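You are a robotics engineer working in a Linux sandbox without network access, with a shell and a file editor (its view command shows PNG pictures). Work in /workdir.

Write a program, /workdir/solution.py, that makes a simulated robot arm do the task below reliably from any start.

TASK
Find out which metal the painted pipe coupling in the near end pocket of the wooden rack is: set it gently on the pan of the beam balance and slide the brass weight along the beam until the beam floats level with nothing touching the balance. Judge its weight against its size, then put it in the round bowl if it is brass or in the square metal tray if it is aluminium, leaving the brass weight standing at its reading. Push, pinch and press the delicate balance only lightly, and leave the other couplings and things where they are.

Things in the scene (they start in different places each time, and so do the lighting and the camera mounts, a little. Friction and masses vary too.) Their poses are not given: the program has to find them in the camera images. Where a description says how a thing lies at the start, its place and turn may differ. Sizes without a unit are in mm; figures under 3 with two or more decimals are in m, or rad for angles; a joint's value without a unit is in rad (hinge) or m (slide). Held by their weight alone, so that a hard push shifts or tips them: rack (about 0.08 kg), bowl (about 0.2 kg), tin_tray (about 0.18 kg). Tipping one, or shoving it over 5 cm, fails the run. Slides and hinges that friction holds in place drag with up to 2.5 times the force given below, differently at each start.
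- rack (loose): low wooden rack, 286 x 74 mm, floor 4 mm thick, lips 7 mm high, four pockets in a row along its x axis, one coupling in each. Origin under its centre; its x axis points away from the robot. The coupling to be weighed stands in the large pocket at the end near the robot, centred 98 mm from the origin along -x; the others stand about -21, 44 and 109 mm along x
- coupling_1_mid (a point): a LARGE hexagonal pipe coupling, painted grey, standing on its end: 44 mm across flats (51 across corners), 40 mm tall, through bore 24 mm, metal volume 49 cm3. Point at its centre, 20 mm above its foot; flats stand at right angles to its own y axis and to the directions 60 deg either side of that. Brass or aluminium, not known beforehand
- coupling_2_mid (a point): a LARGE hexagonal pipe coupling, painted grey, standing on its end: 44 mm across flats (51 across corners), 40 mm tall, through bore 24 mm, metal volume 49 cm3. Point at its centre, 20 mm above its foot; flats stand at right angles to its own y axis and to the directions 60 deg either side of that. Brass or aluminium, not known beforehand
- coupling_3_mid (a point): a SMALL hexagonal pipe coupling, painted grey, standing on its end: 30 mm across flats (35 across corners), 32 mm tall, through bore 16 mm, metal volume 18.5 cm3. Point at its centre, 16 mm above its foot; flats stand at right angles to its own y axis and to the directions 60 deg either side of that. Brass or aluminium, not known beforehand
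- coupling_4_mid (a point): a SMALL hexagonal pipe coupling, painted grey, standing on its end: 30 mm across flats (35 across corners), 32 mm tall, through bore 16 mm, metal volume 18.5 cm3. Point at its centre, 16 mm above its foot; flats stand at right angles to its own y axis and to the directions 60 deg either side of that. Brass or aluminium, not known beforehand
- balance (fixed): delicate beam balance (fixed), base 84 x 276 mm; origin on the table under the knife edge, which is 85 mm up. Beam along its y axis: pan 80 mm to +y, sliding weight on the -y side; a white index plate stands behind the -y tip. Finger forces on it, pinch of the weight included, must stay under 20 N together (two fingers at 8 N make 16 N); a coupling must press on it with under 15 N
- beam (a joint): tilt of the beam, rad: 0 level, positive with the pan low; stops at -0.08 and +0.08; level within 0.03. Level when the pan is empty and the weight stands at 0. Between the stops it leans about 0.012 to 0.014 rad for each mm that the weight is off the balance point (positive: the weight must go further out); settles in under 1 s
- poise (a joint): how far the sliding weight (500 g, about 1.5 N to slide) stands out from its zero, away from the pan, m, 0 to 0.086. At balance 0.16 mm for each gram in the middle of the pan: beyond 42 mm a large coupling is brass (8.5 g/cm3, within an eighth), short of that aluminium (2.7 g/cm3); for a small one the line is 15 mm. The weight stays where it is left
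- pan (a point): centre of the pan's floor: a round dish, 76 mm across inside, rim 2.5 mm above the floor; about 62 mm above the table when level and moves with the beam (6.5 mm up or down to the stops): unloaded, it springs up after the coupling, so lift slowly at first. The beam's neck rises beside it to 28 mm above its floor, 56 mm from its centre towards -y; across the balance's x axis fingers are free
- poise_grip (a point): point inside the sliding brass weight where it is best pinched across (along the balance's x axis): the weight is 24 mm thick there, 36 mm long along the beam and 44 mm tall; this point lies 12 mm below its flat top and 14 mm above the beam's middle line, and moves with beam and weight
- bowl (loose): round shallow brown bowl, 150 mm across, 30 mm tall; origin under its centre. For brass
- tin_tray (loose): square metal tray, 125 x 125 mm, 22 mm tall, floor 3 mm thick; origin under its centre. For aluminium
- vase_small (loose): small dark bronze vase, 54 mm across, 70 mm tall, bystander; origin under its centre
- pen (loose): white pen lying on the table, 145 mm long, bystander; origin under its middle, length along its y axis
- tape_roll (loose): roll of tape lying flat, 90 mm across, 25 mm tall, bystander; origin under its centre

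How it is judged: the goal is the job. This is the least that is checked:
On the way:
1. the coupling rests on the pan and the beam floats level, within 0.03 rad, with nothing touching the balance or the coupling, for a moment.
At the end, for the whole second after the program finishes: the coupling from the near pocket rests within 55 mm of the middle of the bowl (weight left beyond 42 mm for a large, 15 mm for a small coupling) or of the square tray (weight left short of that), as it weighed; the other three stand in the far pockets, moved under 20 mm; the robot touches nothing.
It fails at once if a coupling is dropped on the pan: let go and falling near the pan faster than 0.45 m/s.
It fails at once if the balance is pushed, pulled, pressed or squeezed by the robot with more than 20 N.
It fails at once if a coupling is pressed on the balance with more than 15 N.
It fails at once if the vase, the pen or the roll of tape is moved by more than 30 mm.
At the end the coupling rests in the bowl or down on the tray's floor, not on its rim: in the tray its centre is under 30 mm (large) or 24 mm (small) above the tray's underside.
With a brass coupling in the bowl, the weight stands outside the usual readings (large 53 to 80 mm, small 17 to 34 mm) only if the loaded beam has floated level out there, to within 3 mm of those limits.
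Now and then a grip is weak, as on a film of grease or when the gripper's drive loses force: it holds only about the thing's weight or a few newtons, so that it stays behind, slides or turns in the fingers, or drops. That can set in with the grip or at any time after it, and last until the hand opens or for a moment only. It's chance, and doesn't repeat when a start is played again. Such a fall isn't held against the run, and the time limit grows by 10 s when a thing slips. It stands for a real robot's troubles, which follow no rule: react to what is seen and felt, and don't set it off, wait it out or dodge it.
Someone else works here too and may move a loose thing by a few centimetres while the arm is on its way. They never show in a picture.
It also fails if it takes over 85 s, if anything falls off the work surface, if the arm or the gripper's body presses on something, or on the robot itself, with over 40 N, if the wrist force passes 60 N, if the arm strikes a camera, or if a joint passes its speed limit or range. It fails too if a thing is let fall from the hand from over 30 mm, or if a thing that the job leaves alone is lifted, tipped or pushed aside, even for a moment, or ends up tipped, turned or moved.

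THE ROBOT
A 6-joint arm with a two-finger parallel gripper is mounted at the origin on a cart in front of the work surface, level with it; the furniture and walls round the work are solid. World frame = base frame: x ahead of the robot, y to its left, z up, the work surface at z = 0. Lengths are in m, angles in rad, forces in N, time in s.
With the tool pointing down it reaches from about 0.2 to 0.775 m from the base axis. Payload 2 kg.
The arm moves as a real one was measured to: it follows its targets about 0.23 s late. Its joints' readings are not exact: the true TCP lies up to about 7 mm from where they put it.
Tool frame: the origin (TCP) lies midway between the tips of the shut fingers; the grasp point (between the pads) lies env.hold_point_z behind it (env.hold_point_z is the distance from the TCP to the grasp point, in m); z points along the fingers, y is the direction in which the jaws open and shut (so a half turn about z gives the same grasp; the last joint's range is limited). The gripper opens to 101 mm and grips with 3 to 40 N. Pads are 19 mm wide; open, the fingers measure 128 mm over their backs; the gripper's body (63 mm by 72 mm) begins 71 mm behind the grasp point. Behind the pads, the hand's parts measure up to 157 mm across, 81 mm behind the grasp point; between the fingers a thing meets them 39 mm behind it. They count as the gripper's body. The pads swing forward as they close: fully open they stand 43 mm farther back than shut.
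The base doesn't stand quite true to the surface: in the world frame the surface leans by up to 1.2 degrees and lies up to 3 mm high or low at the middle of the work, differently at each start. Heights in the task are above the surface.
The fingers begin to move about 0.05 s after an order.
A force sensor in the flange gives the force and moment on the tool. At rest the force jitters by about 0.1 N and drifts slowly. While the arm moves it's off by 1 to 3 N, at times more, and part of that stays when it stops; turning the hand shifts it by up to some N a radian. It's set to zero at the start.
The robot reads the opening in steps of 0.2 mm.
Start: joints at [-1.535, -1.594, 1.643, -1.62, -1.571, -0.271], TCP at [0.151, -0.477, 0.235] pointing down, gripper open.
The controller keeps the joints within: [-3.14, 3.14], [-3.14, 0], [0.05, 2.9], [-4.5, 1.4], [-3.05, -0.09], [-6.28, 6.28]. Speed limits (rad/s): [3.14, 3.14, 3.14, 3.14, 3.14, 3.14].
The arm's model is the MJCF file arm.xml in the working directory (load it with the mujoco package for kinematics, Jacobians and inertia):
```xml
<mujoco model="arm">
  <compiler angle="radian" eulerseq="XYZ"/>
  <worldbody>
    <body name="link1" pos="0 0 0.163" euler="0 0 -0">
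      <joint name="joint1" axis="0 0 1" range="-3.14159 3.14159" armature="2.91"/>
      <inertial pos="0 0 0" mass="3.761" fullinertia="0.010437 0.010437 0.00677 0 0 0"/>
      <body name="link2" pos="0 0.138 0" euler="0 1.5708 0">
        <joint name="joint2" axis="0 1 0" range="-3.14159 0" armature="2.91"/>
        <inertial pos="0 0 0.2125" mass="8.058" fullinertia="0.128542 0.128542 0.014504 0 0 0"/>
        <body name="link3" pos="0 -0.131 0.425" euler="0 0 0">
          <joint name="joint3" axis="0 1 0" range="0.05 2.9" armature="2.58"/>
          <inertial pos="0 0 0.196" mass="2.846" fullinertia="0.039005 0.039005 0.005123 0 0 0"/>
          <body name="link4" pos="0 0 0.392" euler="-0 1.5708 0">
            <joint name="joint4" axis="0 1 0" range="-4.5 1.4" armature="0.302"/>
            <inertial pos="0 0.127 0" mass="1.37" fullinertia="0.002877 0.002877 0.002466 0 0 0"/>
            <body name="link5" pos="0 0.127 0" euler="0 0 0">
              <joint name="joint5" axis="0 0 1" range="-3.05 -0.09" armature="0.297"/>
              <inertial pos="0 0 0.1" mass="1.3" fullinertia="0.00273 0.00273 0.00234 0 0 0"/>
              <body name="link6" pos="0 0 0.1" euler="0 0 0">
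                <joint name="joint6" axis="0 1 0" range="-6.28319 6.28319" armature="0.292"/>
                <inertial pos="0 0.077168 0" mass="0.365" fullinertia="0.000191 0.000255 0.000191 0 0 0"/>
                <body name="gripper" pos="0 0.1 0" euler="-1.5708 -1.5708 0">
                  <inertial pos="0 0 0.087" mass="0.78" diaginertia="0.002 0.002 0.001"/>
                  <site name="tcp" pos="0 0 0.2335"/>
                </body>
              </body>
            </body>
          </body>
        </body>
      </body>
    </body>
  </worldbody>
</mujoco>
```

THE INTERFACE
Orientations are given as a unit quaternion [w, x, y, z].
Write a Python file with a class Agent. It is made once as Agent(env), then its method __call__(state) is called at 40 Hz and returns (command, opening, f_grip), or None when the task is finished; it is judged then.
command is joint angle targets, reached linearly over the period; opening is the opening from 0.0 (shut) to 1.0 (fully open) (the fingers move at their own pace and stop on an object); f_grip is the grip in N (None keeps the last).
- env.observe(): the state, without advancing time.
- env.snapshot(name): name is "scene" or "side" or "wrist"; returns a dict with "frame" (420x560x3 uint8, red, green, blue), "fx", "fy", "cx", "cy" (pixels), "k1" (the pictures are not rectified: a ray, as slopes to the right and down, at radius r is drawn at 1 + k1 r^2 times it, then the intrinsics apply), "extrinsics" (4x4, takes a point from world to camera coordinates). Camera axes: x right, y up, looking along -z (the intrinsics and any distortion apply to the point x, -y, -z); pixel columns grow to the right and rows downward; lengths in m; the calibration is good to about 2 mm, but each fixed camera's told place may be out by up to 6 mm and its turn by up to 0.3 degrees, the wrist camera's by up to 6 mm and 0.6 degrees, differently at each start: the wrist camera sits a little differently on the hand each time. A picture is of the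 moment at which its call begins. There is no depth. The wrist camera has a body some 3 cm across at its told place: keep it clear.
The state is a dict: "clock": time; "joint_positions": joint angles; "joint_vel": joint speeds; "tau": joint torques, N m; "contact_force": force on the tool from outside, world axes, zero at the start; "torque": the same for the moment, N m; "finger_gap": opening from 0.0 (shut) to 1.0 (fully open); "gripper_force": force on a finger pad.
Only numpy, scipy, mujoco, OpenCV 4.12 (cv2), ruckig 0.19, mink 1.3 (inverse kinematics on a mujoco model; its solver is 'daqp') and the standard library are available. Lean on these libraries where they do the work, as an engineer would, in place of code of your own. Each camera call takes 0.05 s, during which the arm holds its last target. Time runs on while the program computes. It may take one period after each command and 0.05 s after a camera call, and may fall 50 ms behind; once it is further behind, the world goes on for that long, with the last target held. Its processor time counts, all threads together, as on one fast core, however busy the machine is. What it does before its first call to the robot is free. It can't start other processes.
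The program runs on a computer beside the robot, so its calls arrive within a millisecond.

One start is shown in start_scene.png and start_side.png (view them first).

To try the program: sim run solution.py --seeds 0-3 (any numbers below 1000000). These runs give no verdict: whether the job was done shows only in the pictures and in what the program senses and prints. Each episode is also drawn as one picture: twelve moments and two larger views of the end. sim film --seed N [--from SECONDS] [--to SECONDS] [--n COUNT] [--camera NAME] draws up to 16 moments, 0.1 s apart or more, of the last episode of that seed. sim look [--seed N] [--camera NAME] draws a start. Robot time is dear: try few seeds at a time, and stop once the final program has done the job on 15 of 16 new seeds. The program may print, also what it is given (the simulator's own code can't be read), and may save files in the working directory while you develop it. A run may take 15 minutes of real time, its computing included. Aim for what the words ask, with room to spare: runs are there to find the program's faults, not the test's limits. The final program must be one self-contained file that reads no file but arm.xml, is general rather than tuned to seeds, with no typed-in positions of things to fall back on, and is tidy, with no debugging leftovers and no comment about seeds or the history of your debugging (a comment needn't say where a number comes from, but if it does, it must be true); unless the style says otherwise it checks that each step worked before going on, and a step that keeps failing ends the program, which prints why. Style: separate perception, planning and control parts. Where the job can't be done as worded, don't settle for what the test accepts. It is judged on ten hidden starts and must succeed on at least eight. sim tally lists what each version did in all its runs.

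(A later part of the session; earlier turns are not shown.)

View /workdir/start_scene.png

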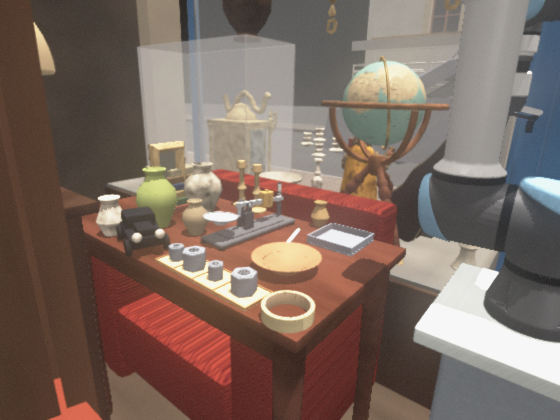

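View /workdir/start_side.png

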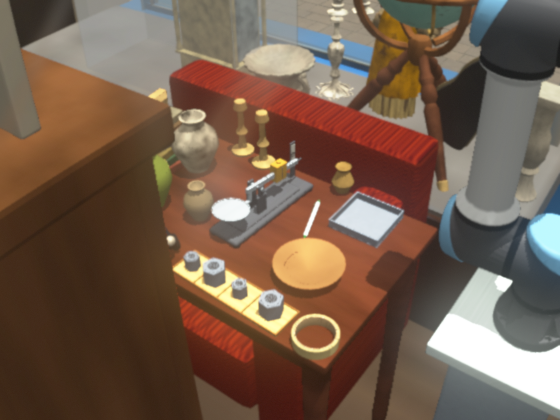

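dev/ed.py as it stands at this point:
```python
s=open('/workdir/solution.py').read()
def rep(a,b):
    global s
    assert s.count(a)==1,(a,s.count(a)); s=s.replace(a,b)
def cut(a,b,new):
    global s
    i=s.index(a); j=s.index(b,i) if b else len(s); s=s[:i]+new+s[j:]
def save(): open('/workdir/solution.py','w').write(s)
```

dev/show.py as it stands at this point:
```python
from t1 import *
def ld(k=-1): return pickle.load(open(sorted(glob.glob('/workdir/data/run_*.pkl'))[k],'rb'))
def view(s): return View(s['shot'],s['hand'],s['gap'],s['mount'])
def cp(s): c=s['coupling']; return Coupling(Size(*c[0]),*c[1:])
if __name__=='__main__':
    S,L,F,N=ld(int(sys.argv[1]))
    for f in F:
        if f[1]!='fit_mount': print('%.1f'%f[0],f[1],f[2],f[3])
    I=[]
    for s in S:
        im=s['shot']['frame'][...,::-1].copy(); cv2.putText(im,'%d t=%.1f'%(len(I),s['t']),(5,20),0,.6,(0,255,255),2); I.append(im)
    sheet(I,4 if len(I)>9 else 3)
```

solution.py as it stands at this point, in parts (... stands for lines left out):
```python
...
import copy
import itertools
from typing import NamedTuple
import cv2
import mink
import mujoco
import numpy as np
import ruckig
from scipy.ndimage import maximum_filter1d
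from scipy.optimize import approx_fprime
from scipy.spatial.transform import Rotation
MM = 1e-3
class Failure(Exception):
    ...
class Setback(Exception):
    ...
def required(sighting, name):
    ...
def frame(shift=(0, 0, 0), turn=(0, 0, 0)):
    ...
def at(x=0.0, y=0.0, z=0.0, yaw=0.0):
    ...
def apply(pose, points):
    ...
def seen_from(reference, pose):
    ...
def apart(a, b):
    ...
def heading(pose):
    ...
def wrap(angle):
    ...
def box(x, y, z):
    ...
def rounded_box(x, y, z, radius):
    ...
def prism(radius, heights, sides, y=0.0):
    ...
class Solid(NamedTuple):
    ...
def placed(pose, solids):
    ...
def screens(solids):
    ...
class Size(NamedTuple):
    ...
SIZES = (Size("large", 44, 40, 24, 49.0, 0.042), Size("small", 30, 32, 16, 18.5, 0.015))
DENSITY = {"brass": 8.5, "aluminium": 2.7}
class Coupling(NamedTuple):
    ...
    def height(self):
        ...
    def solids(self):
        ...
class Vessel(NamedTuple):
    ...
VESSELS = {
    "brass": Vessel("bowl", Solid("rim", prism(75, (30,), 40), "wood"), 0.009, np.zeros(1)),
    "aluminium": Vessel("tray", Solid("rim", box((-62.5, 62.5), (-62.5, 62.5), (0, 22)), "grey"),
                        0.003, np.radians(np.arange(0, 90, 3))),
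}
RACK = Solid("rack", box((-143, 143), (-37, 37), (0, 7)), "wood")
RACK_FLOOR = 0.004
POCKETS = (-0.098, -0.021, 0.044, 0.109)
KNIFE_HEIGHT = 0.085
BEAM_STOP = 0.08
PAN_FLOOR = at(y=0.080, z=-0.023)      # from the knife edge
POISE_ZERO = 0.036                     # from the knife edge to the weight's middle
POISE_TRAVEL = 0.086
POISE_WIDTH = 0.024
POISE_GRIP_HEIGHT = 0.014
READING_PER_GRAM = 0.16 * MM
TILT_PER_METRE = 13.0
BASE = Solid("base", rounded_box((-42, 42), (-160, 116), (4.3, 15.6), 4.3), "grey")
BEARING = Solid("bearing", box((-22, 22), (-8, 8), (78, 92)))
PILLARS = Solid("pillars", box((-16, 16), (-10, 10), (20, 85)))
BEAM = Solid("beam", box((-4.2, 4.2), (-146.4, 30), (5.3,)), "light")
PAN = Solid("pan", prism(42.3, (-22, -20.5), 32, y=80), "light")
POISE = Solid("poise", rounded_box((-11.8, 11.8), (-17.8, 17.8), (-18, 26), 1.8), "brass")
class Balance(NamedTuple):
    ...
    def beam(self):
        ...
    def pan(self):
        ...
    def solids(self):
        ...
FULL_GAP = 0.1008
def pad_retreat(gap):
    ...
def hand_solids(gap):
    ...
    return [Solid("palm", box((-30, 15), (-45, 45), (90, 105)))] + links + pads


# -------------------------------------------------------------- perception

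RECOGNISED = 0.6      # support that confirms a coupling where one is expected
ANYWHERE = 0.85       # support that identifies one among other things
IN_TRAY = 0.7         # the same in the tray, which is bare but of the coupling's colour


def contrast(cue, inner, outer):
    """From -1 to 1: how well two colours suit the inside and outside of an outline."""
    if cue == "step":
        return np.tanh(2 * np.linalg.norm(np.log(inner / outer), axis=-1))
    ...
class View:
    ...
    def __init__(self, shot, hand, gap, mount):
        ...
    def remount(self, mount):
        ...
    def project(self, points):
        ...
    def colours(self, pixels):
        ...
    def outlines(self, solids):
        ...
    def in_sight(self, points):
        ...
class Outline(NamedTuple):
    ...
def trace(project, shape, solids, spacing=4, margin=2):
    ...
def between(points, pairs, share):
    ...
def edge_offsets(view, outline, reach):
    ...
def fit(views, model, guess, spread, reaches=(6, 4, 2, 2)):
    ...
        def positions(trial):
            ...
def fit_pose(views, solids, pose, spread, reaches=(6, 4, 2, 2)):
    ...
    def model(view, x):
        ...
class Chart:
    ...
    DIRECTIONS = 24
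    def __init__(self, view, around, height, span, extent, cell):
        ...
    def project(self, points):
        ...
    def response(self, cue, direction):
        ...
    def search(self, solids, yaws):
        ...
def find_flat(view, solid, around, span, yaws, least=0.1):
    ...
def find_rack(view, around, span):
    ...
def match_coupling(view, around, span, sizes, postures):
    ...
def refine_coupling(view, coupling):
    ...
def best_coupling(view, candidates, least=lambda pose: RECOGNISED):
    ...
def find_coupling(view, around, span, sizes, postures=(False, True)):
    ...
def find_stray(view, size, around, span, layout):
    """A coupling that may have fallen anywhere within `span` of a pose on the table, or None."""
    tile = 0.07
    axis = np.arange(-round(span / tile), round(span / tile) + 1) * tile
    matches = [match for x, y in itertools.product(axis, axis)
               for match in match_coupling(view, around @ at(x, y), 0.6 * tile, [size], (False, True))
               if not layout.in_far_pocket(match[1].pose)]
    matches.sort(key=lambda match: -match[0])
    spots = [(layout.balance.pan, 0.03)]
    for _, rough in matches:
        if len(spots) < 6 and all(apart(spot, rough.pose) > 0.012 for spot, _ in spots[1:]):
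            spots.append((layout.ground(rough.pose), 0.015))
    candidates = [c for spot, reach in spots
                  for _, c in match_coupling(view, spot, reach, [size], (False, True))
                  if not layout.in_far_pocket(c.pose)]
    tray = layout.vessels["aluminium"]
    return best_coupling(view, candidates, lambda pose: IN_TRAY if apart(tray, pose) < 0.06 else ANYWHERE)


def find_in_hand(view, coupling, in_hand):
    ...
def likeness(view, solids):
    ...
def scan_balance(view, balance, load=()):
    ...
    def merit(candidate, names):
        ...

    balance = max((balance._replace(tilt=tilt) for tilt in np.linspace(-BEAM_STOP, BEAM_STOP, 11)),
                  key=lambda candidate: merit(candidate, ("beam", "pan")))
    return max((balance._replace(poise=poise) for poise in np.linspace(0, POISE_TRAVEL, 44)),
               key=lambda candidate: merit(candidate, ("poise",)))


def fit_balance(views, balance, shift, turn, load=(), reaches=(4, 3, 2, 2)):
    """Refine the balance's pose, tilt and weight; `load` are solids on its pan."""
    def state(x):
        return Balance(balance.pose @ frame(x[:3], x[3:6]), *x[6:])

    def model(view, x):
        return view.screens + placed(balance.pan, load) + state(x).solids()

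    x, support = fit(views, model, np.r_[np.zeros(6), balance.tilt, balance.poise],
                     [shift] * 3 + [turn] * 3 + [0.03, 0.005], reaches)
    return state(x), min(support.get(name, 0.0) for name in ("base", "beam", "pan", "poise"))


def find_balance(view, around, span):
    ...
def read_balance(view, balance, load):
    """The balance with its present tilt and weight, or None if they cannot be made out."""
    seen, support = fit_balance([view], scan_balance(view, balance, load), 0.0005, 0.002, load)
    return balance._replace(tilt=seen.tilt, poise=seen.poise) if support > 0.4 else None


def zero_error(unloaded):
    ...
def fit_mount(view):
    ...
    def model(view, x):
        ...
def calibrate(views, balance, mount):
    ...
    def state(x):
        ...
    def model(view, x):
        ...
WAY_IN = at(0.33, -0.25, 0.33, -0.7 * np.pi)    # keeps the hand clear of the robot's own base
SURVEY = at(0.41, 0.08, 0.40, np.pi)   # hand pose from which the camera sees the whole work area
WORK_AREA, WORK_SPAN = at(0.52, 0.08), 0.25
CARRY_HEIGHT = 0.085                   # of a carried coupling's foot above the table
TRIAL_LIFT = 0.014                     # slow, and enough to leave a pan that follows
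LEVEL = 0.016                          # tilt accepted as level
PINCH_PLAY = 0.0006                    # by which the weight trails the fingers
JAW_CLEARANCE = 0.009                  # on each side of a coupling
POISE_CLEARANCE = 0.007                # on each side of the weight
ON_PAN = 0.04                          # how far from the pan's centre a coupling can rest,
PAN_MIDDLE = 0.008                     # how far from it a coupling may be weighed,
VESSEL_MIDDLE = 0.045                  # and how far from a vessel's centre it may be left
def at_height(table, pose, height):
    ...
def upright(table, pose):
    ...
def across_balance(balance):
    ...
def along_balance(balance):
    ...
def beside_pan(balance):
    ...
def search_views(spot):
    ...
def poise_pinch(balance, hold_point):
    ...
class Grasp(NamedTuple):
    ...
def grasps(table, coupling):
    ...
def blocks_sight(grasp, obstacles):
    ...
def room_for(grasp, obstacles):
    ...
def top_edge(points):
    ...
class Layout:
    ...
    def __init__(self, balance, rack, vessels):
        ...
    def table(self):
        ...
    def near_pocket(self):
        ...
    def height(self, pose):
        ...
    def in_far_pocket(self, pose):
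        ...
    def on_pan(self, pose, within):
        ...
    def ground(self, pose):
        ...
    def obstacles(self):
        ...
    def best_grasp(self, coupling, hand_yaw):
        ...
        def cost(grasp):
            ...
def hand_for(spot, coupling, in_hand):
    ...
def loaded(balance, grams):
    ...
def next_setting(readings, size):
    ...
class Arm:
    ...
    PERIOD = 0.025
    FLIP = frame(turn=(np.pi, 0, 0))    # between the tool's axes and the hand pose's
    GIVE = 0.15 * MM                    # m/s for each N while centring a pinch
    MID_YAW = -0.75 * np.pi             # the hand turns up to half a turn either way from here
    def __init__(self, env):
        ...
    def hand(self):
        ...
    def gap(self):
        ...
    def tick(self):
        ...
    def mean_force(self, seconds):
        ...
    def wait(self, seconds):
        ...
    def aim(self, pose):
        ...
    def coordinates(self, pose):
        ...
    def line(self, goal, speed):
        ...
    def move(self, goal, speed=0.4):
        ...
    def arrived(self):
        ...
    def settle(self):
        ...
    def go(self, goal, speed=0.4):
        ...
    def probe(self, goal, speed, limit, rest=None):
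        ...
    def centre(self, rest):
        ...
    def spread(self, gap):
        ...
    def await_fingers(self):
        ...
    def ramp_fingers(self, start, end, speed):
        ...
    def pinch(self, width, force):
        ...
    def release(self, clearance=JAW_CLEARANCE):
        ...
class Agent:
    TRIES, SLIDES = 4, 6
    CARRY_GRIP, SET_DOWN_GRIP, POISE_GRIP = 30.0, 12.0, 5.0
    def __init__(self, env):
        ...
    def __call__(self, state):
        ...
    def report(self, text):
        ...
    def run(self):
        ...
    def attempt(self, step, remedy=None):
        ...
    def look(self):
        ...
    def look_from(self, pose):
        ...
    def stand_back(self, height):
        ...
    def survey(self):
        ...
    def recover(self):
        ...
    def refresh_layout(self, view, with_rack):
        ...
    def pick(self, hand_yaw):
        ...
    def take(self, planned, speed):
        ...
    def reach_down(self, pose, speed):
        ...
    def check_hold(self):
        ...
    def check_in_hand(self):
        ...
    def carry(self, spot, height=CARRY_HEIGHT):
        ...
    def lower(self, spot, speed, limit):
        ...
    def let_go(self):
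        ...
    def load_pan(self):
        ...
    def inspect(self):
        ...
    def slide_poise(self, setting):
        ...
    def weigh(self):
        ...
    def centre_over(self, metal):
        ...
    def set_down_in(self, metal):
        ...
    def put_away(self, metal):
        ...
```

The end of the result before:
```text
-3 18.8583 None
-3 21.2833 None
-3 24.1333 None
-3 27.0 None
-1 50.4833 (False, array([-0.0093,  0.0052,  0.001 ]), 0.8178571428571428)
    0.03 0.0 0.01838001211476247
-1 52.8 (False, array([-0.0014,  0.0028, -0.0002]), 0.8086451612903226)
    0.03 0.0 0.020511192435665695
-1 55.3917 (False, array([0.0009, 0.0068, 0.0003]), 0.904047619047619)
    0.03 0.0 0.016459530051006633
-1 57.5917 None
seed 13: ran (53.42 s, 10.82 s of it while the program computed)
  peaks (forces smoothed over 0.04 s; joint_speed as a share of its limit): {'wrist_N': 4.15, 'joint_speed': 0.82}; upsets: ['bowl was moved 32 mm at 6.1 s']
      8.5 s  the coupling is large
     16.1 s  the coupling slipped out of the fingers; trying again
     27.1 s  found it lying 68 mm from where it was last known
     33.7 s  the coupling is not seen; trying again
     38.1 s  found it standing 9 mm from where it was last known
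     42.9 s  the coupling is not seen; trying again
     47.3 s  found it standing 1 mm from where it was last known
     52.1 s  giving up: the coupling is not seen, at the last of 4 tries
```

```bash
cd /workdir/dev; python - <<'E'
from show import *
S,L,F,N=ld(-1); I=[]
for i,s in enumerate(S):
    if s['t']>17:
        b=sorted([f for f in F if abs(f[0]-s['t'])<.01 and 'body' in f[2]],key=lambda f:-f[2]['body'])[:2]; print(s['t'],[f[2] for f in b])
        c=cp(S[min(i+1,len(S)-1)]); I.append(draw(view(s),placed(c.pose,c.solids()),1))
sheet(I,4)
E
```

View /workdir/a.png

```text
18.8833 [{'body': 0.52, 'top': 0.21}, {'body': 0.5, 'top': 0.44}]
21.325 [{'body': 0.75, 'top': 0.67}, {'body': 0.72, 'top': 0.7}]
24.1667 [{'body': 0.58, 'top': 0.54}, {'body': 0.58, 'top': 0.54}]
27.05 [{'body': 0.63, 'top': 0.9}, {'body': 0.62, 'top': 0.9}]
33.7417 [{'body': 0.48, 'top': 0.69}, {'body': 0.48, 'top': 0.69}]
35.6167 [{'body': 0.62, 'top': 0.19}, {'body': 0.61, 'top': 0.5}]
38.1333 [{'body': 0.59, 'top': 0.66}, {'body': 0.56, 'top': 0.57}]
42.9083 [{'body': 0.34, 'top': 0.36, 'bore': 0.19}, {'body': 0.17, 'top': 0.14, 'bore': 0.11}]
44.8083 [{'body': 0.54, 'top': 0.29}, {'body': 0.52, 'top': 0.29}]
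47.275 [{'body': 0.58, 'top': 0.49, 'bore': 0.33}, {'body': 0.56, 'top': 0.5}]
52.0667 [{'body': 0.27, 'top': 0.28, 'bore': 0.16}, {'body': 0.18, 'top': 0.12, 'bore': 0.22}]
```

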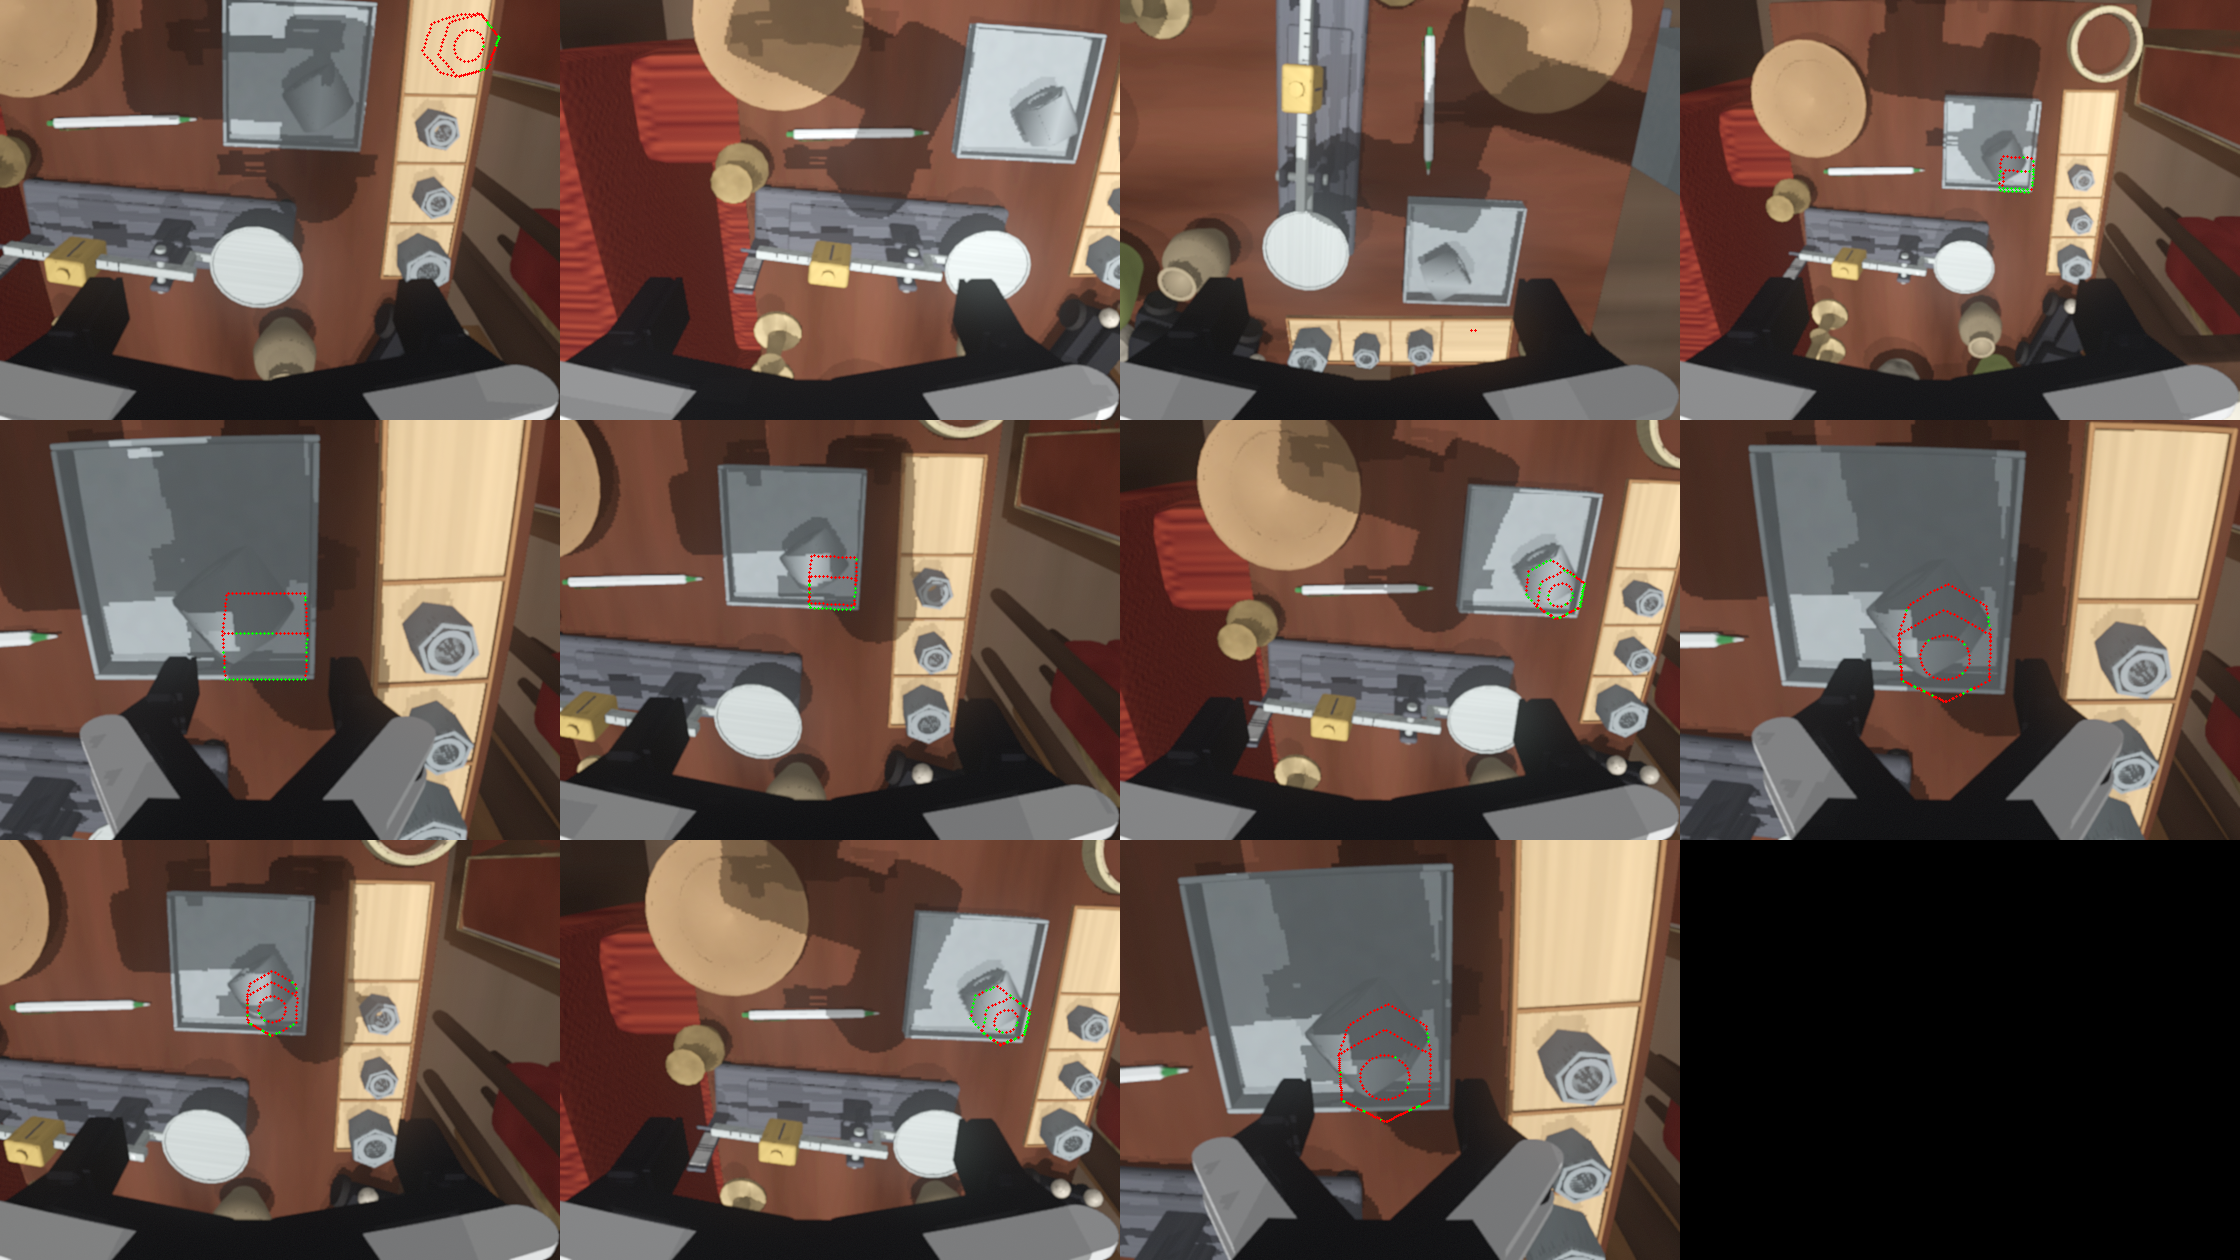

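```bash
cd /workdir/dev; python - <<'E'
from ed import *
rep('''    tray = layout.vessels["aluminium"]
    return best_coupling(view, candidates, lambda pose: IN_TRAY if apart(tray, pose) < 0.06 else ANYWHERE)
''','''    tray = layout.vessels["aluminium"]
    return best_coupling(view, candidates, lambda pose: IN_TRAY if apart(tray, pose) < 0.03 else ANYWHERE)
''')
rep('# the same in the tray, which','# the same in the tray\'s middle, which')
save()
E
cat > g11.py <<'E'
from show import *
n=len(glob.glob('/workdir/data/run_*.pkl'))
for k in range(2,19):
    S,L,F,N=ld(k)
    if 'done' not in N[-1][1] or any('slipped' in x[1] for x in N): continue
    o={}
    lay=Layout(Balance(*S[4]['balance']),S[4]['rack'],S[4]['vessels'])
    o['rack']=[round(max(refine_coupling(view(S[3]),c)[1] for _,c in match_coupling(view(S[3]),lay.near_pocket,.035,[z],[False])),2) for z in SIZES]
    o['hover']=round(refine_coupling(view(S[4]),cp(S[4]))[1],2)
    tl=[x[0] for x in N if 'level' in x[1]][0]; i=[j for j,s in enumerate(S) if abs(s['t']-tl)<.02][0]
    b=Balance(*S[i+1]['balance']); 
    o['pan']=[round(max(refine_coupling(view(S[i]),c)[1] for _,c in match_coupling(view(S[i]),b.pan,.02,[cp(S[i]).size],[ly])),2) for ly in (False,True)]
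    o['hover2']=round(refine_coupling(view(S[i+1]),cp(S[i+1]))[1],2)
    o['final']=round(refine_coupling(view(S[-1]),cp(S[-1]))[1],2)
    o['bal']=min(min(f[2].values()) for f in F if f[1] in('fit_balance',) and f[2])
    o['cal']=[min(f[2].values()) for f in F if f[1]=='calibrate']; o['base0']=[f[2]['base'] for f in F if list(f[2])==['base']]
    o['rim']=min(f[2]['rim'] for f in F if 'rim' in f[2])
    print(k,o)
E
python g11.py; cd ..; python -m pyflakes solution.py 2>&1 | head; awk 'length>105' solution.py; sed -n 1,640p solution.py
```

```text
2 {'rack': [1.16, 0.41], 'hover': 0.96, 'pan': [1.21, 0.59], 'hover2': 1.05, 'final': 0.61, 'bal': 0.86, 'cal': [0.86], 'base0': [0.51], 'rim': 0.93}
3 {'rack': [0.53, 1.19], 'hover': 1.17, 'pan': [1.0, 0.6], 'hover2': 1.3, 'final': 0.69, 'bal': 0.83, 'cal': [0.93], 'base0': [0.56], 'rim': 0.99}
4 {'rack': [0.5, 1.23], 'hover': 1.19, 'pan': [0.9, 0.57], 'hover2': 1.09, 'final': 1.1, 'bal': 0.0, 'cal': [0.85], 'base0': [0.53], 'rim': 0.9}
5 {'rack': [1.27, 0.49], 'hover': 1.17, 'pan': [1.27, 0.67], 'hover2': 1.12, 'final': 1.09, 'bal': 0.83, 'cal': [0.64], 'base0': [0.49], 'rim': 1.0}
6 {'rack': [1.24, 0.46], 'hover': 0.98, 'pan': [1.27, 0.55], 'hover2': 1.12, 'final': 1.08, 'bal': 0.81, 'cal': [0.9], 'base0': [0.59], 'rim': 0.76}
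7 {'rack': [1.21, 0.44], 'hover': 1.22, 'pan': [1.24, 0.56], 'hover2': 1.25, 'final': 0.97, 'bal': 0.87, 'cal': [0.92], 'base0': [0.52], 'rim': 0.96}
8 {'rack': [1.29, 0.59], 'hover': 1.01, 'pan': [1.21, 0.52], 'hover2': 1.14, 'final': 1.25, 'bal': 0.77, 'cal': [0.89], 'base0': [0.47], 'rim': 1.0}
9 {'rack': [0.55, 1.21], 'hover': 1.18, 'pan': [1.02, 0.62], 'hover2': 1.21, 'final': 1.05, 'bal': 0.81, 'cal': [0.91], 'base0': [0.51], 'rim': 0.98}
11 {'rack': [1.23, 0.49], 'hover': 0.89, 'pan': [1.17, 0.49], 'hover2': 1.14, 'final': 1.09, 'bal': 0.83, 'cal': [0.89], 'base0': [0.5], 'rim': 0.99}
12 {'rack': [1.28, 0.45], 'hover': 1.03, 'pan': [1.28, 0.57], 'hover2': 1.11, 'final': 0.77, 'bal': 0.85, 'cal': [0.9], 'base0': [0.54], 'rim': 0.99}
13 {'rack': [1.23, 0.51], 'hover': 1.06, 'pan': [1.21, 0.57], 'hover2': 1.24, 'final': 0.91, 'bal': 0.87, 'cal': [0.91], 'base0': [0.49], 'rim': 0.81}
14 {'rack': [0.52, 1.19], 'hover': 1.17, 'pan': [1.1, 0.66], 'hover2': 1.21, 'final': 1.11, 'bal': 0.87, 'cal': [0.91], 'base0': [0.5], 'rim': 0.99}
15 {'rack': [1.29, 0.42], 'hover': 1.04, 'pan': [1.22, 0.58], 'hover2': 1.14, 'final': 0.92, 'bal': 0.85, 'cal': [0.7], 'base0': [0.54], 'rim': 0.78}
16 {'rack': [1.22, 0.5], 'hover': 1.13, 'pan': [1.17, 0.45], 'hover2': 1.08, 'final': 1.05, 'bal': 0.83, 'cal': [0.69], 'base0': [0.49], 'rim': 0.98}
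17 {'rack': [1.26, 0.51], 'hover': 1.01, 'pan': [1.23, 0.59], 'hover2': 1.2, 'final': 0.94, 'bal': 0.85, 'cal': [0.72], 'base0': [0.56], 'rim': 0.82}
    return best_coupling(view, candidates, lambda pose: IN_TRAY if apart(tray, pose) < 0.03 else ANYWHERE)
"""Weigh a pipe coupling on a beam balance and sort it by its metal.

Perception  fits the outlines of convex solids to wrist-camera pictures.
Planning    turns what was seen into hand poses and settings of the weight.
Control     moves the arm and the fingers and watches the forces.
Agent       runs the steps and checks each of them.

Poses are 4x4 matrices with z pointing up from the table. That holds for the
hand too: its pose has the origin at the TCP, x towards the camera and y along
the jaws. Shapes are written in mm; everything else is in m, rad, N and s.
"""
import copy
import itertools
from typing import NamedTuple

import cv2
import mink
import mujoco
import numpy as np
import ruckig
from scipy.ndimage import maximum_filter1d
from scipy.optimize import approx_fprime
from scipy.spatial.transform import Rotation

MM = 1e-3


class Failure(Exception):
    """The job cannot be carried on."""


class Setback(Exception):
    """A step went wrong and may be tried again."""


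def required(sighting, name):
    if sighting is None:
        raise Setback(f"the {name} is not seen")
    return sighting


# ---------------------------------------------------------------- geometry

def frame(shift=(0, 0, 0), turn=(0, 0, 0)):
    pose = np.eye(4)
    pose[:3, :3] = cv2.Rodrigues(np.array(turn, float))[0]
    pose[:3, 3] = shift
    return pose


def at(x=0.0, y=0.0, z=0.0, yaw=0.0):
    return frame((x, y, z), (0, 0, yaw))


def apply(pose, points):
    return points @ pose[:3, :3].T + pose[:3, 3]


def seen_from(reference, pose):
    """Position of a pose in the axes of another."""
    return (pose[:3, 3] - reference[:3, 3]) @ reference[:3, :3]


def apart(a, b):
    """Distance between two poses along the table."""
    return np.linalg.norm(seen_from(a, b)[:2])


def heading(pose):
    return np.arctan2(pose[1, 0], pose[0, 0])


def wrap(angle):
    return (angle + np.pi) % (2 * np.pi) - np.pi


def box(x, y, z):
    return MM * np.array(list(itertools.product(x, y, z)), float)


def rounded_box(x, y, z, radius):
    """A box whose edges are bevelled to follow the given radius."""
    insets = radius * np.array([[0, 1, 1], [1, 0, 1], [1, 1, 0], [0.42] * 3])
    return np.vstack([box(*[(low + d, high - d) for (low, high), d in zip((x, y, z), inset)])
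                      for inset in insets])


def prism(radius, heights, sides, y=0.0):
    angle = np.arange(sides) * 2 * np.pi / sides
    ring = np.c_[radius * np.cos(angle), y + radius * np.sin(angle)]
    return MM * np.vstack([np.c_[ring, np.full(sides, z)] for z in heights])


# ------------------------------------------------------- the things' shapes

class Solid(NamedTuple):
    """A convex part. It hides the parts listed after it.

    `cue` names the contrast expected along its outline; a part without one
    only hides others. A `detail` hides nothing and may vanish in shadow.
    """
    name: str
    points: np.ndarray
    cue: str = ""
    detail: bool = False


def placed(pose, solids):
    return [s._replace(points=apply(pose, s.points)) for s in solids]


def screens(solids):
    return [s._replace(cue="") for s in solids]


class Size(NamedTuple):
    name: str
    flats: float      # mm
    length: float     # mm
    bore: float       # mm
    volume: float     # cm3
    line: float       # m; a reading beyond it means brass


SIZES = (Size("large", 44, 40, 24, 49.0, 0.042), Size("small", 30, 32, 16, 18.5, 0.015))
DENSITY = {"brass": 8.5, "aluminium": 2.7}


class Coupling(NamedTuple):
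    """Origin under its middle; y across a pair of flats, or along the bore if it lies."""
    size: Size
    lying: bool
    pose: np.ndarray

    @property
    def height(self):
        return MM * (self.size.flats if self.lying else self.size.length)

    def solids(self):
        size = self.size
        corner = (size.flats - 0.8) / np.sqrt(3)    # it looks a little slimmer than it is
        body = prism(corner, (0, size.length), 6)
        if self.lying:
            tip = frame((0, MM * size.length / 2, self.height / 2), (np.pi / 2, 0, 0))
            body = apply(tip, body)
            top = body[body[:, 2] > 0.9 * self.height]
            return [Solid("top", top, "step", True), Solid("body", body, "paint")]
        return [Solid("bore", prism(size.bore / 2, (size.length,), 20), "step", True),
                Solid("top", prism(corner, (size.length,), 6), "step", True),
                Solid("body", body, "paint")]


class Vessel(NamedTuple):
    name: str
    rim: Solid
    floor: float
    yaws: np.ndarray


VESSELS = {
    "brass": Vessel("bowl", Solid("rim", prism(75, (30,), 40), "wood"), 0.009, np.zeros(1)),
    "aluminium": Vessel("tray", Solid("rim", box((-62.5, 62.5), (-62.5, 62.5), (0, 22)), "grey"),
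                        0.003, np.radians(np.arange(0, 90, 3))),
}

RACK = Solid("rack", box((-143, 143), (-37, 37), (0, 7)), "wood")
RACK_FLOOR = 0.004
POCKETS = (-0.098, -0.021, 0.044, 0.109)

KNIFE_HEIGHT = 0.085
BEAM_STOP = 0.08
PAN_FLOOR = at(y=0.080, z=-0.023)      # from the knife edge
POISE_ZERO = 0.036                     # from the knife edge to the weight's middle
POISE_TRAVEL = 0.086
POISE_WIDTH = 0.024
POISE_GRIP_HEIGHT = 0.014
READING_PER_GRAM = 0.16 * MM
TILT_PER_METRE = 13.0

BASE = Solid("base", rounded_box((-42, 42), (-160, 116), (4.3, 15.6), 4.3), "grey")
BEARING = Solid("bearing", box((-22, 22), (-8, 8), (78, 92)))
PILLARS = Solid("pillars", box((-16, 16), (-10, 10), (20, 85)))
BEAM = Solid("beam", box((-4.2, 4.2), (-146.4, 30), (5.3,)), "light")
PAN = Solid("pan", prism(42.3, (-22, -20.5), 32, y=80), "light")
POISE = Solid("poise", rounded_box((-11.8, 11.8), (-17.8, 17.8), (-18, 26), 1.8), "brass")


class Balance(NamedTuple):
    pose: np.ndarray
    tilt: float
    poise: float

    @property
    def beam(self):
        return self.pose @ frame((0, 0, KNIFE_HEIGHT), (-self.tilt, 0, 0))

    @property
    def pan(self):
        return self.beam @ PAN_FLOOR

    def solids(self):
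        beam = self.beam
        return (placed(beam @ at(y=-POISE_ZERO - self.poise), [POISE])
                + placed(self.pose, [BEARING]) + placed(beam, [BEAM, PAN])
                + placed(self.pose, [PILLARS, BASE]))


FULL_GAP = 0.1008


def pad_retreat(gap):
    """How far the fingertips stand behind the TCP: they swing on links."""
    link, shut = 0.055, 0.058
    swing = np.arcsin(np.sin(shut) + gap / 2 / link)
    return 1.035 * link * (np.cos(shut) - np.cos(swing))


def hand_solids(gap):
    half, tip = gap / 2 / MM, pad_retreat(gap) / MM
    links, pads = [], []
    for side in (-1, 1):
        links.append(Solid("link", np.vstack([
            box((-10, 10), (side * half, side * (half + 14)), (tip + 24,)),
            box((-15, 15), (side * (half + 32),), (tip + 44,)),
            box((-15, 15), (side * 5, side * 45), (90,))])))
        pads.append(Solid("pad", box((-9.2, 9.2), (side * (half + 0.3), side * (half + 12.9)),
                                     (tip, tip + 30)), "dark"))
    return [Solid("palm", box((-30, 15), (-45, 45), (90, 105)))] + links + pads


# -------------------------------------------------------------- perception

RECOGNISED = 0.6      # support that confirms a coupling where one is expected
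ANYWHERE = 0.85       # support that identifies one among other things
IN_TRAY = 0.7         # the same in the tray's middle, which is bare but of the coupling's colour


def contrast(cue, inner, outer):
    """From -1 to 1: how well two colours suit the inside and outside of an outline."""
    if cue == "step":
        return np.tanh(2 * np.linalg.norm(np.log(inner / outer), axis=-1))
    if cue == "paint":
        return np.maximum(contrast("grey", inner, outer), 0.7 * contrast("step", inner, outer))
    measure = {
        "grey": lambda r, g, b: 3 * np.minimum(b / r, 1.05),
        "brass": lambda r, g, b: 3 * (g - b - 0.5 * abs(r - g)) / np.maximum(r, g),
        "wood": lambda r, g, b: 6 * np.minimum(g / r, 0.85) - 6 * np.maximum(b / r - 0.8, 0)
        + 0.5 * np.log(r),
        "light": lambda r, g, b: 2 * np.log(b),
        "dark": lambda r, g, b: -np.log(np.minimum(np.maximum(r, b), 70)),
    }[cue]
    return np.tanh(measure(*np.moveaxis(inner, -1, 0)) - measure(*np.moveaxis(outer, -1, 0)))


class View:
    """A wrist picture, with the hand's pose and the correction to the camera's told mount."""

    def __init__(self, shot, hand, gap, mount):
        self.image = shot["frame"].astype(np.float32)
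        self.focal = np.array([shot["fx"], shot["fy"]])
        self.centre = np.array([shot["cx"], shot["cy"]])
        self.k1 = shot["k1"]
        self.told = np.linalg.inv(shot["extrinsics"])
        self.hand = hand
        self.gripper = placed(hand, hand_solids(gap))
        self.screens = screens(self.gripper)
        self.remount(mount)

    def remount(self, mount):
        self.camera = self.told @ frame(mount[:3], mount[3:])

    def project(self, points):
        local = (points - self.camera[:3, 3]) @ self.camera[:3, :3]
        slopes = local[..., :2] / local[..., 2:] * (-1, 1)
        radius2 = np.minimum((slopes ** 2).sum(-1, keepdims=True), 1.5)
        return slopes * (1 + self.k1 * radius2) * self.focal + self.centre

    def colours(self, pixels):
        """Colours at a 2-D array of pixels, lifted so that their ratios stay tame."""
        rgb = cv2.remap(self.image, pixels.astype(np.float32), None, cv2.INTER_CUBIC,
                        borderMode=cv2.BORDER_REPLICATE)
        return np.maximum(rgb, 0) + 8

    def outlines(self, solids):
        return trace(self.project, self.image.shape[:2], solids)

    def in_sight(self, points):
        """For a 2-D array of points, 1 for those in the picture and not behind the hand, else 0."""
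        pixels = self.project(points)
        _, hidden = self.outlines(self.screens)
        return cv2.remap(1 - hidden, pixels.astype(np.float32), None, cv2.INTER_NEAREST)


class Outline(NamedTuple):
    """Samples along the visible outline of a solid."""
    solid: Solid
    corners: np.ndarray    # indices of the corners either side, over all solids
    share: np.ndarray      # how far from the first corner to the second
    pixels: np.ndarray
    inward: np.ndarray


def trace(project, shape, solids, spacing=4, margin=2):
    """Outlines of the solids in a picture of the given shape, and the mask of what they hide."""
    hidden = np.ones(shape, np.uint8)
    hidden[3:-3, 3:-3] = 0
    outlines, first = [], 0
    for solid in solids:
        corners = project(solid.points)
        hull = cv2.convexHull(corners.astype(np.float32), returnPoints=False).ravel()
        if solid.cue:
            pairs = np.c_[hull, np.roll(hull, -1)]
            sides = corners[pairs[:, 1]] - corners[pairs[:, 0]]
            lengths = np.linalg.norm(sides, axis=1)
            ends = np.cumsum(lengths)
            along = np.arange(spacing / 2, ends[-1], spacing)
            side = np.searchsorted(ends, along)
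            share = (1 - (ends[side] - along) / lengths[side])[:, None]
            pixels = project(between(solid.points, pairs[side], share))
            inward = sides[side, ::-1] * (-1, 1) / lengths[side, None]
            column, row = np.clip(pixels.round().astype(int), 0, np.array(shape[::-1]) - 1).T
            shown = hidden[row, column] == 0
            if shown.any():
                outlines.append(Outline(solid, first + pairs[side][shown], share[shown],
                                        pixels[shown], inward[shown]))
        if not solid.detail:
            polygon = corners[hull].round().astype(np.int32)
            cv2.fillConvexPoly(hidden, polygon, 1)
            cv2.polylines(hidden, [polygon], True, 1, 2 * margin + 1)
        first += len(solid.points)
    return outlines, hidden


def between(points, pairs, share):
    return points[pairs[:, 0]] * (1 - share) + points[pairs[:, 1]] * share


def edge_offsets(view, outline, reach):
    """Pixels inward from each sample to the best suited edge within reach; NaN if there is none."""
    steps = np.arange(-reach - 2, reach + 2.01, 0.5)
    rgb = view.colours(outline.pixels[:, None] + steps[:, None] * outline.inward[:, None])
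    slope = np.linalg.norm(rgb[:, 2:] - rgb[:, :-2], axis=-1)
    before, here, after = slope[:, 2:-4], slope[:, 3:-3], slope[:, 4:-2]
    steps = steps[4:-4]
    merit = contrast(outline.solid.cue, rgb[:, 8:], rgb[:, :-8]) * (1 - 0.5 * (steps / reach) ** 2)
    merit *= (here == maximum_filter1d(slope, 7)[:, 3:-3]) & (here > 3)
    best = np.arange(len(rgb)), merit.argmax(1)
    before, here, after = before[best], here[best], after[best]
    offsets = steps[best[1]] + 0.25 * (after - before) / np.maximum(2 * here - before - after, 1e-6)
    return np.where(merit[best] > 0.15, offsets, np.nan)


def fit(views, model, guess, spread, reaches=(6, 4, 2, 2)):
    """Move the parameters of `model(view, x)` until its outlines lie on the pictures' edges.

    `guess` and `spread` are a Gaussian prior. Returns the parameters and, for
    each solid, the share of its visible outline that found an edge.
    """
    guess, spread = np.asarray(guess, float), np.asarray(spread, float)
    z = np.zeros(len(guess))
    for reach in reaches:
        traced = [view.outlines(model(view, guess + z * spread))[0] for view in views]
        if not all(traced):
            return guess, {}
        offsets = np.concatenate([edge_offsets(view, outline, reach)
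                                  for view, outlines in zip(views, traced) for outline in outlines])
        samples = [[np.concatenate([getattr(o, field) for o in outlines])
                    for field in ("corners", "share", "inward")] for outlines in traced]

        def positions(trial):
            rows = []
            for view, (corners, share, inward) in zip(views, samples):
                points = np.vstack([s.points for s in model(view, guess + trial * spread)])
                rows.append((view.project(between(points, corners, share)) * inward).sum(1))
            return np.concatenate(rows)

        found = np.isfinite(offsets)
        jacobian = approx_fprime(z, positions, 1e-3).reshape(len(found), -1)[found]
        step = np.zeros_like(z)
        for scale in np.geomspace(reach, max(0.4, reach / 6), 6):
            weights = (1 + ((offsets[found] - jacobian @ step) / scale) ** 2) ** -2
            weighted = jacobian.T * weights
            step = np.linalg.solve(weighted @ jacobian + np.eye(len(z)),
                                   weighted @ offsets[found] - z)
        z += step
        offsets[found] -= jacobian @ step
    names = np.array([o.solid.name for outlines in traced for o in outlines for _ in o.pixels])
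    support = {str(name): float(np.mean(abs(offsets[names == name]) < 1.3)) for name in set(names)}
    return guess + z * spread, support


def fit_pose(views, solids, pose, spread, reaches=(6, 4, 2, 2)):
    """Refine a rigid thing's pose; `spread` is along and about its own axes.

    Also returns the support of its silhouette, with a bonus for details seen.
    """
    def model(view, x):
        return view.screens + placed(pose @ frame(x[:3], x[3:]), solids)

    x, support = fit(views, model, np.zeros(6), spread, reaches)
    merit = sum(support.get(s.name, 0.0) * (0.15 if s.detail else 1.0) for s in solids)
    return pose @ frame(x[:3], x[3:]), merit


class Chart:
    """A view laid flat on a plane, in which outlines are searched by sliding them about."""
    DIRECTIONS = 24

    def __init__(self, view, around, height, span, extent, cell):
        self.around, self.height, self.cell = around, height, cell
        self.span = round(span / cell)
        self.half = self.span + round(extent / cell) + 5
        axis = np.arange(-self.half, self.half + 1) * cell
        grid = np.stack([*np.meshgrid(axis, axis), np.full((len(axis),) * 2, height)], -1)
        points = apply(around, grid)
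        self.image, self.shown = view.colours(view.project(points)), view.in_sight(points)
        self.eye = seen_from(around, view.camera)
        self.responses = {}

    def project(self, points):
        rays = points - self.eye
        flat = self.eye[:2] + rays[:, :2] * (self.height - self.eye[2]) / rays[:, 2:]
        return flat / self.cell + self.half

    def response(self, cue, direction):
        if (cue, direction) not in self.responses:
            angle = 2 * np.pi * direction / self.DIRECTIONS
            step = 1.3 * np.array([np.cos(angle), np.sin(angle)])
            inner, outer = (cv2.getRectSubPix(self.image, self.shown.shape, tuple(self.half + d))
                            for d in (step, -step))
            self.responses[cue, direction] = contrast(cue, inner, outer) * self.shown
        return self.responses[cue, direction]

    def search(self, solids, yaws):
        """The best score, from -1 to 1, and pose of the solids."""
        best, span = (-1.0, self.around), self.span
        for yaw in yaws:
            outlines, _ = trace(self.project, self.shown.shape, placed(at(yaw=yaw), solids),
                                spacing=3, margin=0)
            total, count = np.zeros((2 * span + 1,) * 2, np.float32), 0
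            for outline in outlines:
                turns = np.arctan2(*outline.inward.T[::-1]) / (2 * np.pi)
                directions = np.round(turns * self.DIRECTIONS).astype(int) % self.DIRECTIONS
                cells = np.clip(outline.pixels.round().astype(int), span, 2 * self.half - span)
                for (u, v), direction in zip(cells.tolist(), directions.tolist()):
                    response = self.response(outline.solid.cue, direction)
                    total += response[v - span:v + span + 1, u - span:u + span + 1]
                count += len(cells)
            _, peak, _, where = cv2.minMaxLoc(total / count)
            if peak > best[0]:
                best = peak, self.around @ at(*(np.array(where) - span) * self.cell, yaw=yaw)
        return best


def find_flat(view, solid, around, span, yaws, least=0.1):
    """A low, flat thing within `span` of a pose on the table, or None.

    `least` is the search score asked for; the more of the thing is hidden, the lower it scores.
    """
    extent = np.linalg.norm(solid.points[:, :2], axis=1).max()
    chart = Chart(view, around, solid.points[:, 2].mean(), span, extent, cell=0.003)
    score, pose = chart.search([solid], yaws)
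    pose, support = fit_pose([view], [solid], pose, (0.005, 0.005, 0.001, 0, 0, 0.03))
    return pose if score > least and support > 0.4 else None


def find_rack(view, around, span):
    pose = find_flat(view, RACK, around, span, np.radians(np.arange(-90, 90, 2)))
    if pose is None or pose[:2, 0] @ pose[:2, 3] > 0:
        return pose
    return pose @ at(yaw=np.pi)


def match_coupling(view, around, span, sizes, postures):
    """Yield (score, coupling) near a pose: the best for each size, posture and 60 degrees of yaw."""
    chart = Chart(view, around, 0.025, span, 0.045, cell=0.0015)
    for size, lying in itertools.product(sizes, postures):
        coupling = Coupling(size, lying, around)
        for yaws in np.radians(np.arange(0, 180 if lying else 60, 10)).reshape(-1, 6):
            score, pose = chart.search(coupling.solids(), yaws)
            yield score, coupling._replace(pose=pose)


def refine_coupling(view, coupling):
    """The coupling fitted closely, and its support; that is nil if much of it is out of sight."""
    spread = (0.004, 0.004, 0.001, 0.005, 0.005, 0.15)
    pose, support = fit_pose([view], coupling.solids(), coupling.pose, spread, (5, 3, 2, 2))
    in_sight = view.in_sight(apply(pose, coupling.solids()[-1].points)[None]).mean()
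    return coupling._replace(pose=pose), support if in_sight > 0.7 else 0.0


def best_coupling(view, candidates, least=lambda pose: RECOGNISED):
    """The best supported candidate among those with more support than `least` asks at their pose."""
    fits = [refine_coupling(view, candidate) for candidate in candidates]
    fits = [(coupling, support) for coupling, support in fits if support > least(coupling.pose)]
    return max(fits, key=lambda result: result[1])[0] if fits else None


def find_coupling(view, around, span, sizes, postures=(False, True)):
    """The coupling that rests within `span` of a pose, or None."""
    return best_coupling(view, [c for _, c in match_coupling(view, around, span, sizes, postures)])


def find_stray(view, size, around, span, layout):
    """A coupling that may have fallen anywhere within `span` of a pose on the table, or None."""
    tile = 0.07
    axis = np.arange(-round(span / tile), round(span / tile) + 1) * tile
    matches = [match for x, y in itertools.product(axis, axis)
               for match in match_coupling(view, around @ at(x, y), 0.6 * tile, [size], (False, True))
               if not layout.in_far_pocket(match[1].pose)]
    matches.sort(key=lambda match: -match[0])
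    spots = [(layout.balance.pan, 0.03)]
    for _, rough in matches:
        if len(spots) < 6 and all(apart(spot, rough.pose) > 0.012 for spot, _ in spots[1:]):
            spots.append((layout.ground(rough.pose), 0.015))
    candidates = [c for spot, reach in spots
                  for _, c in match_coupling(view, spot, reach, [size], (False, True))
                  if not layout.in_far_pocket(c.pose)]
    tray = layout.vessels["aluminium"]
    return best_coupling(view, candidates, lambda pose: IN_TRAY if apart(tray, pose) < 0.03 else ANYWHERE)


def find_in_hand(view, coupling, in_hand):
    """The held coupling's pose in the hand's axes, allowing for it to slide or turn, or None."""
    view = copy.copy(view)
    view.screens = [s for s in view.screens if s.name == "palm"]
    solids = placed(in_hand, coupling.solids())
    fits = [fit_pose([view], solids, view.hand @ at(z=-slid),
                     (0.004, 0.0005, 0.004, 0.005, 0.1, 0.005), (10, 6, 3, 2))
            for slid in (0.0, 0.007, 0.014, 0.021)]
    # Of two fits that are about as good, the one that has slid less is the likelier.
    pose, support = max(fits, key=lambda f: f[1] - 5 * abs(seen_from(view.hand, f[0])[2]))
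    return np.linalg.inv(view.hand) @ pose @ in_hand if support > RECOGNISED else None


def likeness(view, solids):
    """Summed contrast along the outlines of the solids."""
    total = 0.0
    for outline in view.outlines(view.screens + solids)[0]:
        inner, outer = view.colours(np.stack([outline.pixels + 2 * outline.inward,
                                              outline.pixels - 2 * outline.inward]))
        total += contrast(outline.solid.cue, inner, outer).sum()
    return total


def scan_balance(view, balance, load=()):
    """Rough tilt of the beam and place of the weight, by trying their whole ranges."""
    def merit(candidate, names):
        parts = [s if s.name in names else s._replace(cue="") for s in candidate.solids()]
        return likeness(view, placed(candidate.pan, load) + parts)

    balance = max((balance._replace(tilt=tilt) for tilt in np.linspace(-BEAM_STOP, BEAM_STOP, 11)),
                  key=lambda candidate: merit(candidate, ("beam", "pan")))
    return max((balance._replace(poise=poise) for poise in np.linspace(0, POISE_TRAVEL, 44)),
               key=lambda candidate: merit(candidate, ("poise",)))


def fit_balance(views, balance, shift, turn, load=(), reaches=(4, 3, 2, 2)):
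    """Refine the balance's pose, tilt and weight; `load` are solids on its pan."""
    def state(x):
        return Balance(balance.pose @ frame(x[:3], x[3:6]), *x[6:])

    def model(view, x):
        return view.screens + placed(balance.pan, load) + state(x).solids()

    x, support = fit(views, model, np.r_[np.zeros(6), balance.tilt, balance.poise],
                     [shift] * 3 + [turn] * 3 + [0.03, 0.005], reaches)
    return state(x), min(support.get(name, 0.0) for name in ("base", "beam", "pan", "poise"))


def find_balance(view, around, span):
    """The base gives the balance's line; the pan and beam give its way round and place on it."""
    slab = placed(at(y=-BASE.points[:, 1].mean()), [BASE])[0]
    pose = required(find_flat(view, slab, around, span, np.radians(np.arange(-90, 90, 2))), "balance")
    candidates = [Balance(pose @ at(yaw=yaw) @ at(y=y), 0.0, POISE_TRAVEL / 2)
                  for yaw in (0, np.pi) for y in np.arange(-0.04, 0.085, 0.003)]
    return scan_balance(view, max(candidates, key=lambda c: likeness(view, c.solids())))


def read_balance(view, balance, load):
    """The balance with its present tilt and weight, or None if they cannot be made out."""
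    seen, support = fit_balance([view], scan_balance(view, balance, load), 0.0005, 0.002, load)
    return balance._replace(tilt=seen.tilt, poise=seen.poise) if support > 0.4 else None


def zero_error(unloaded):
    """What the tilt is misread by, going by an empty balance whose weight holds it on the stop."""
    error = unloaded.tilt + BEAM_STOP
    return error if unloaded.poise > 0.01 and abs(error) < 0.025 else 0.0


def fit_mount(view):
    """First correction of the camera's mount, from where the fingertips appear."""
    def model(view, x):
        view.remount(np.r_[x, 0, 0, 0])
        return view.gripper

    starts = itertools.product((-0.005, 0, 0.005), repeat=2)
    fits = [fit([view], model, (x, y, 0), [0.005] * 3, (10, 6, 3)) for x, y in starts]
    shift, _ = max(fits, key=lambda result: result[1].get("pad", 0.0))
    return np.r_[shift, 0, 0, 0]


def calibrate(views, balance, mount):
    """The camera's mount and the balance together, from views with the hand turned differently."""
    def state(x):
        return Balance(balance.pose @ frame(x[6:9], x[9:12]), *x[12:])

    def model(view, x):
        view.remount(x[:6])
        return view.gripper + state(x).solids()

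    guess = np.r_[mount, np.zeros(6), balance.tilt, balance.poise]
    spread = [0.003] * 3 + [0.007] * 3 + [0.008] * 3 + [0.015] * 3 + [0.03, 0.005]
    x, support = fit(views, model, guess, spread, (14, 10, 7, 4, 3, 2, 2))
    if min(support.get(name, 0.0) for name in ("pad", "base", "beam", "pan", "poise")) < 0.4:
        raise Setback("the views of the balance do not agree")
    return state(x), x[:6]


# ---------------------------------------------------------------- planning

WAY_IN = at(0.33, -0.25, 0.33, -0.7 * np.pi)    # keeps the hand clear of the robot's own base
SURVEY = at(0.41, 0.08, 0.40, np.pi)   # hand pose from which the camera sees the whole work area
WORK_AREA, WORK_SPAN = at(0.52, 0.08), 0.25
CARRY_HEIGHT = 0.085                   # of a carried coupling's foot above the table
TRIAL_LIFT = 0.014                     # slow, and enough to leave a pan that follows
LEVEL = 0.016                          # tilt accepted as level
PINCH_PLAY = 0.0006                    # by which the weight trails the fingers
JAW_CLEARANCE = 0.009                  # on each side of a coupling
POISE_CLEARANCE = 0.007                # on each side of the weight
ON_PAN = 0.04                          # how far from the pan's centre a coupling can rest,
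PAN_MIDDLE = 0.008                     # how far from it a coupling may be weighed,
VESSEL_MIDDLE = 0.045                  # and how far from a vessel's centre it may be left


def at_height(table, pose, height):
    """The pose moved to the given height above the table."""
    return pose @ at(z=height - seen_from(table, pose)[2])
```

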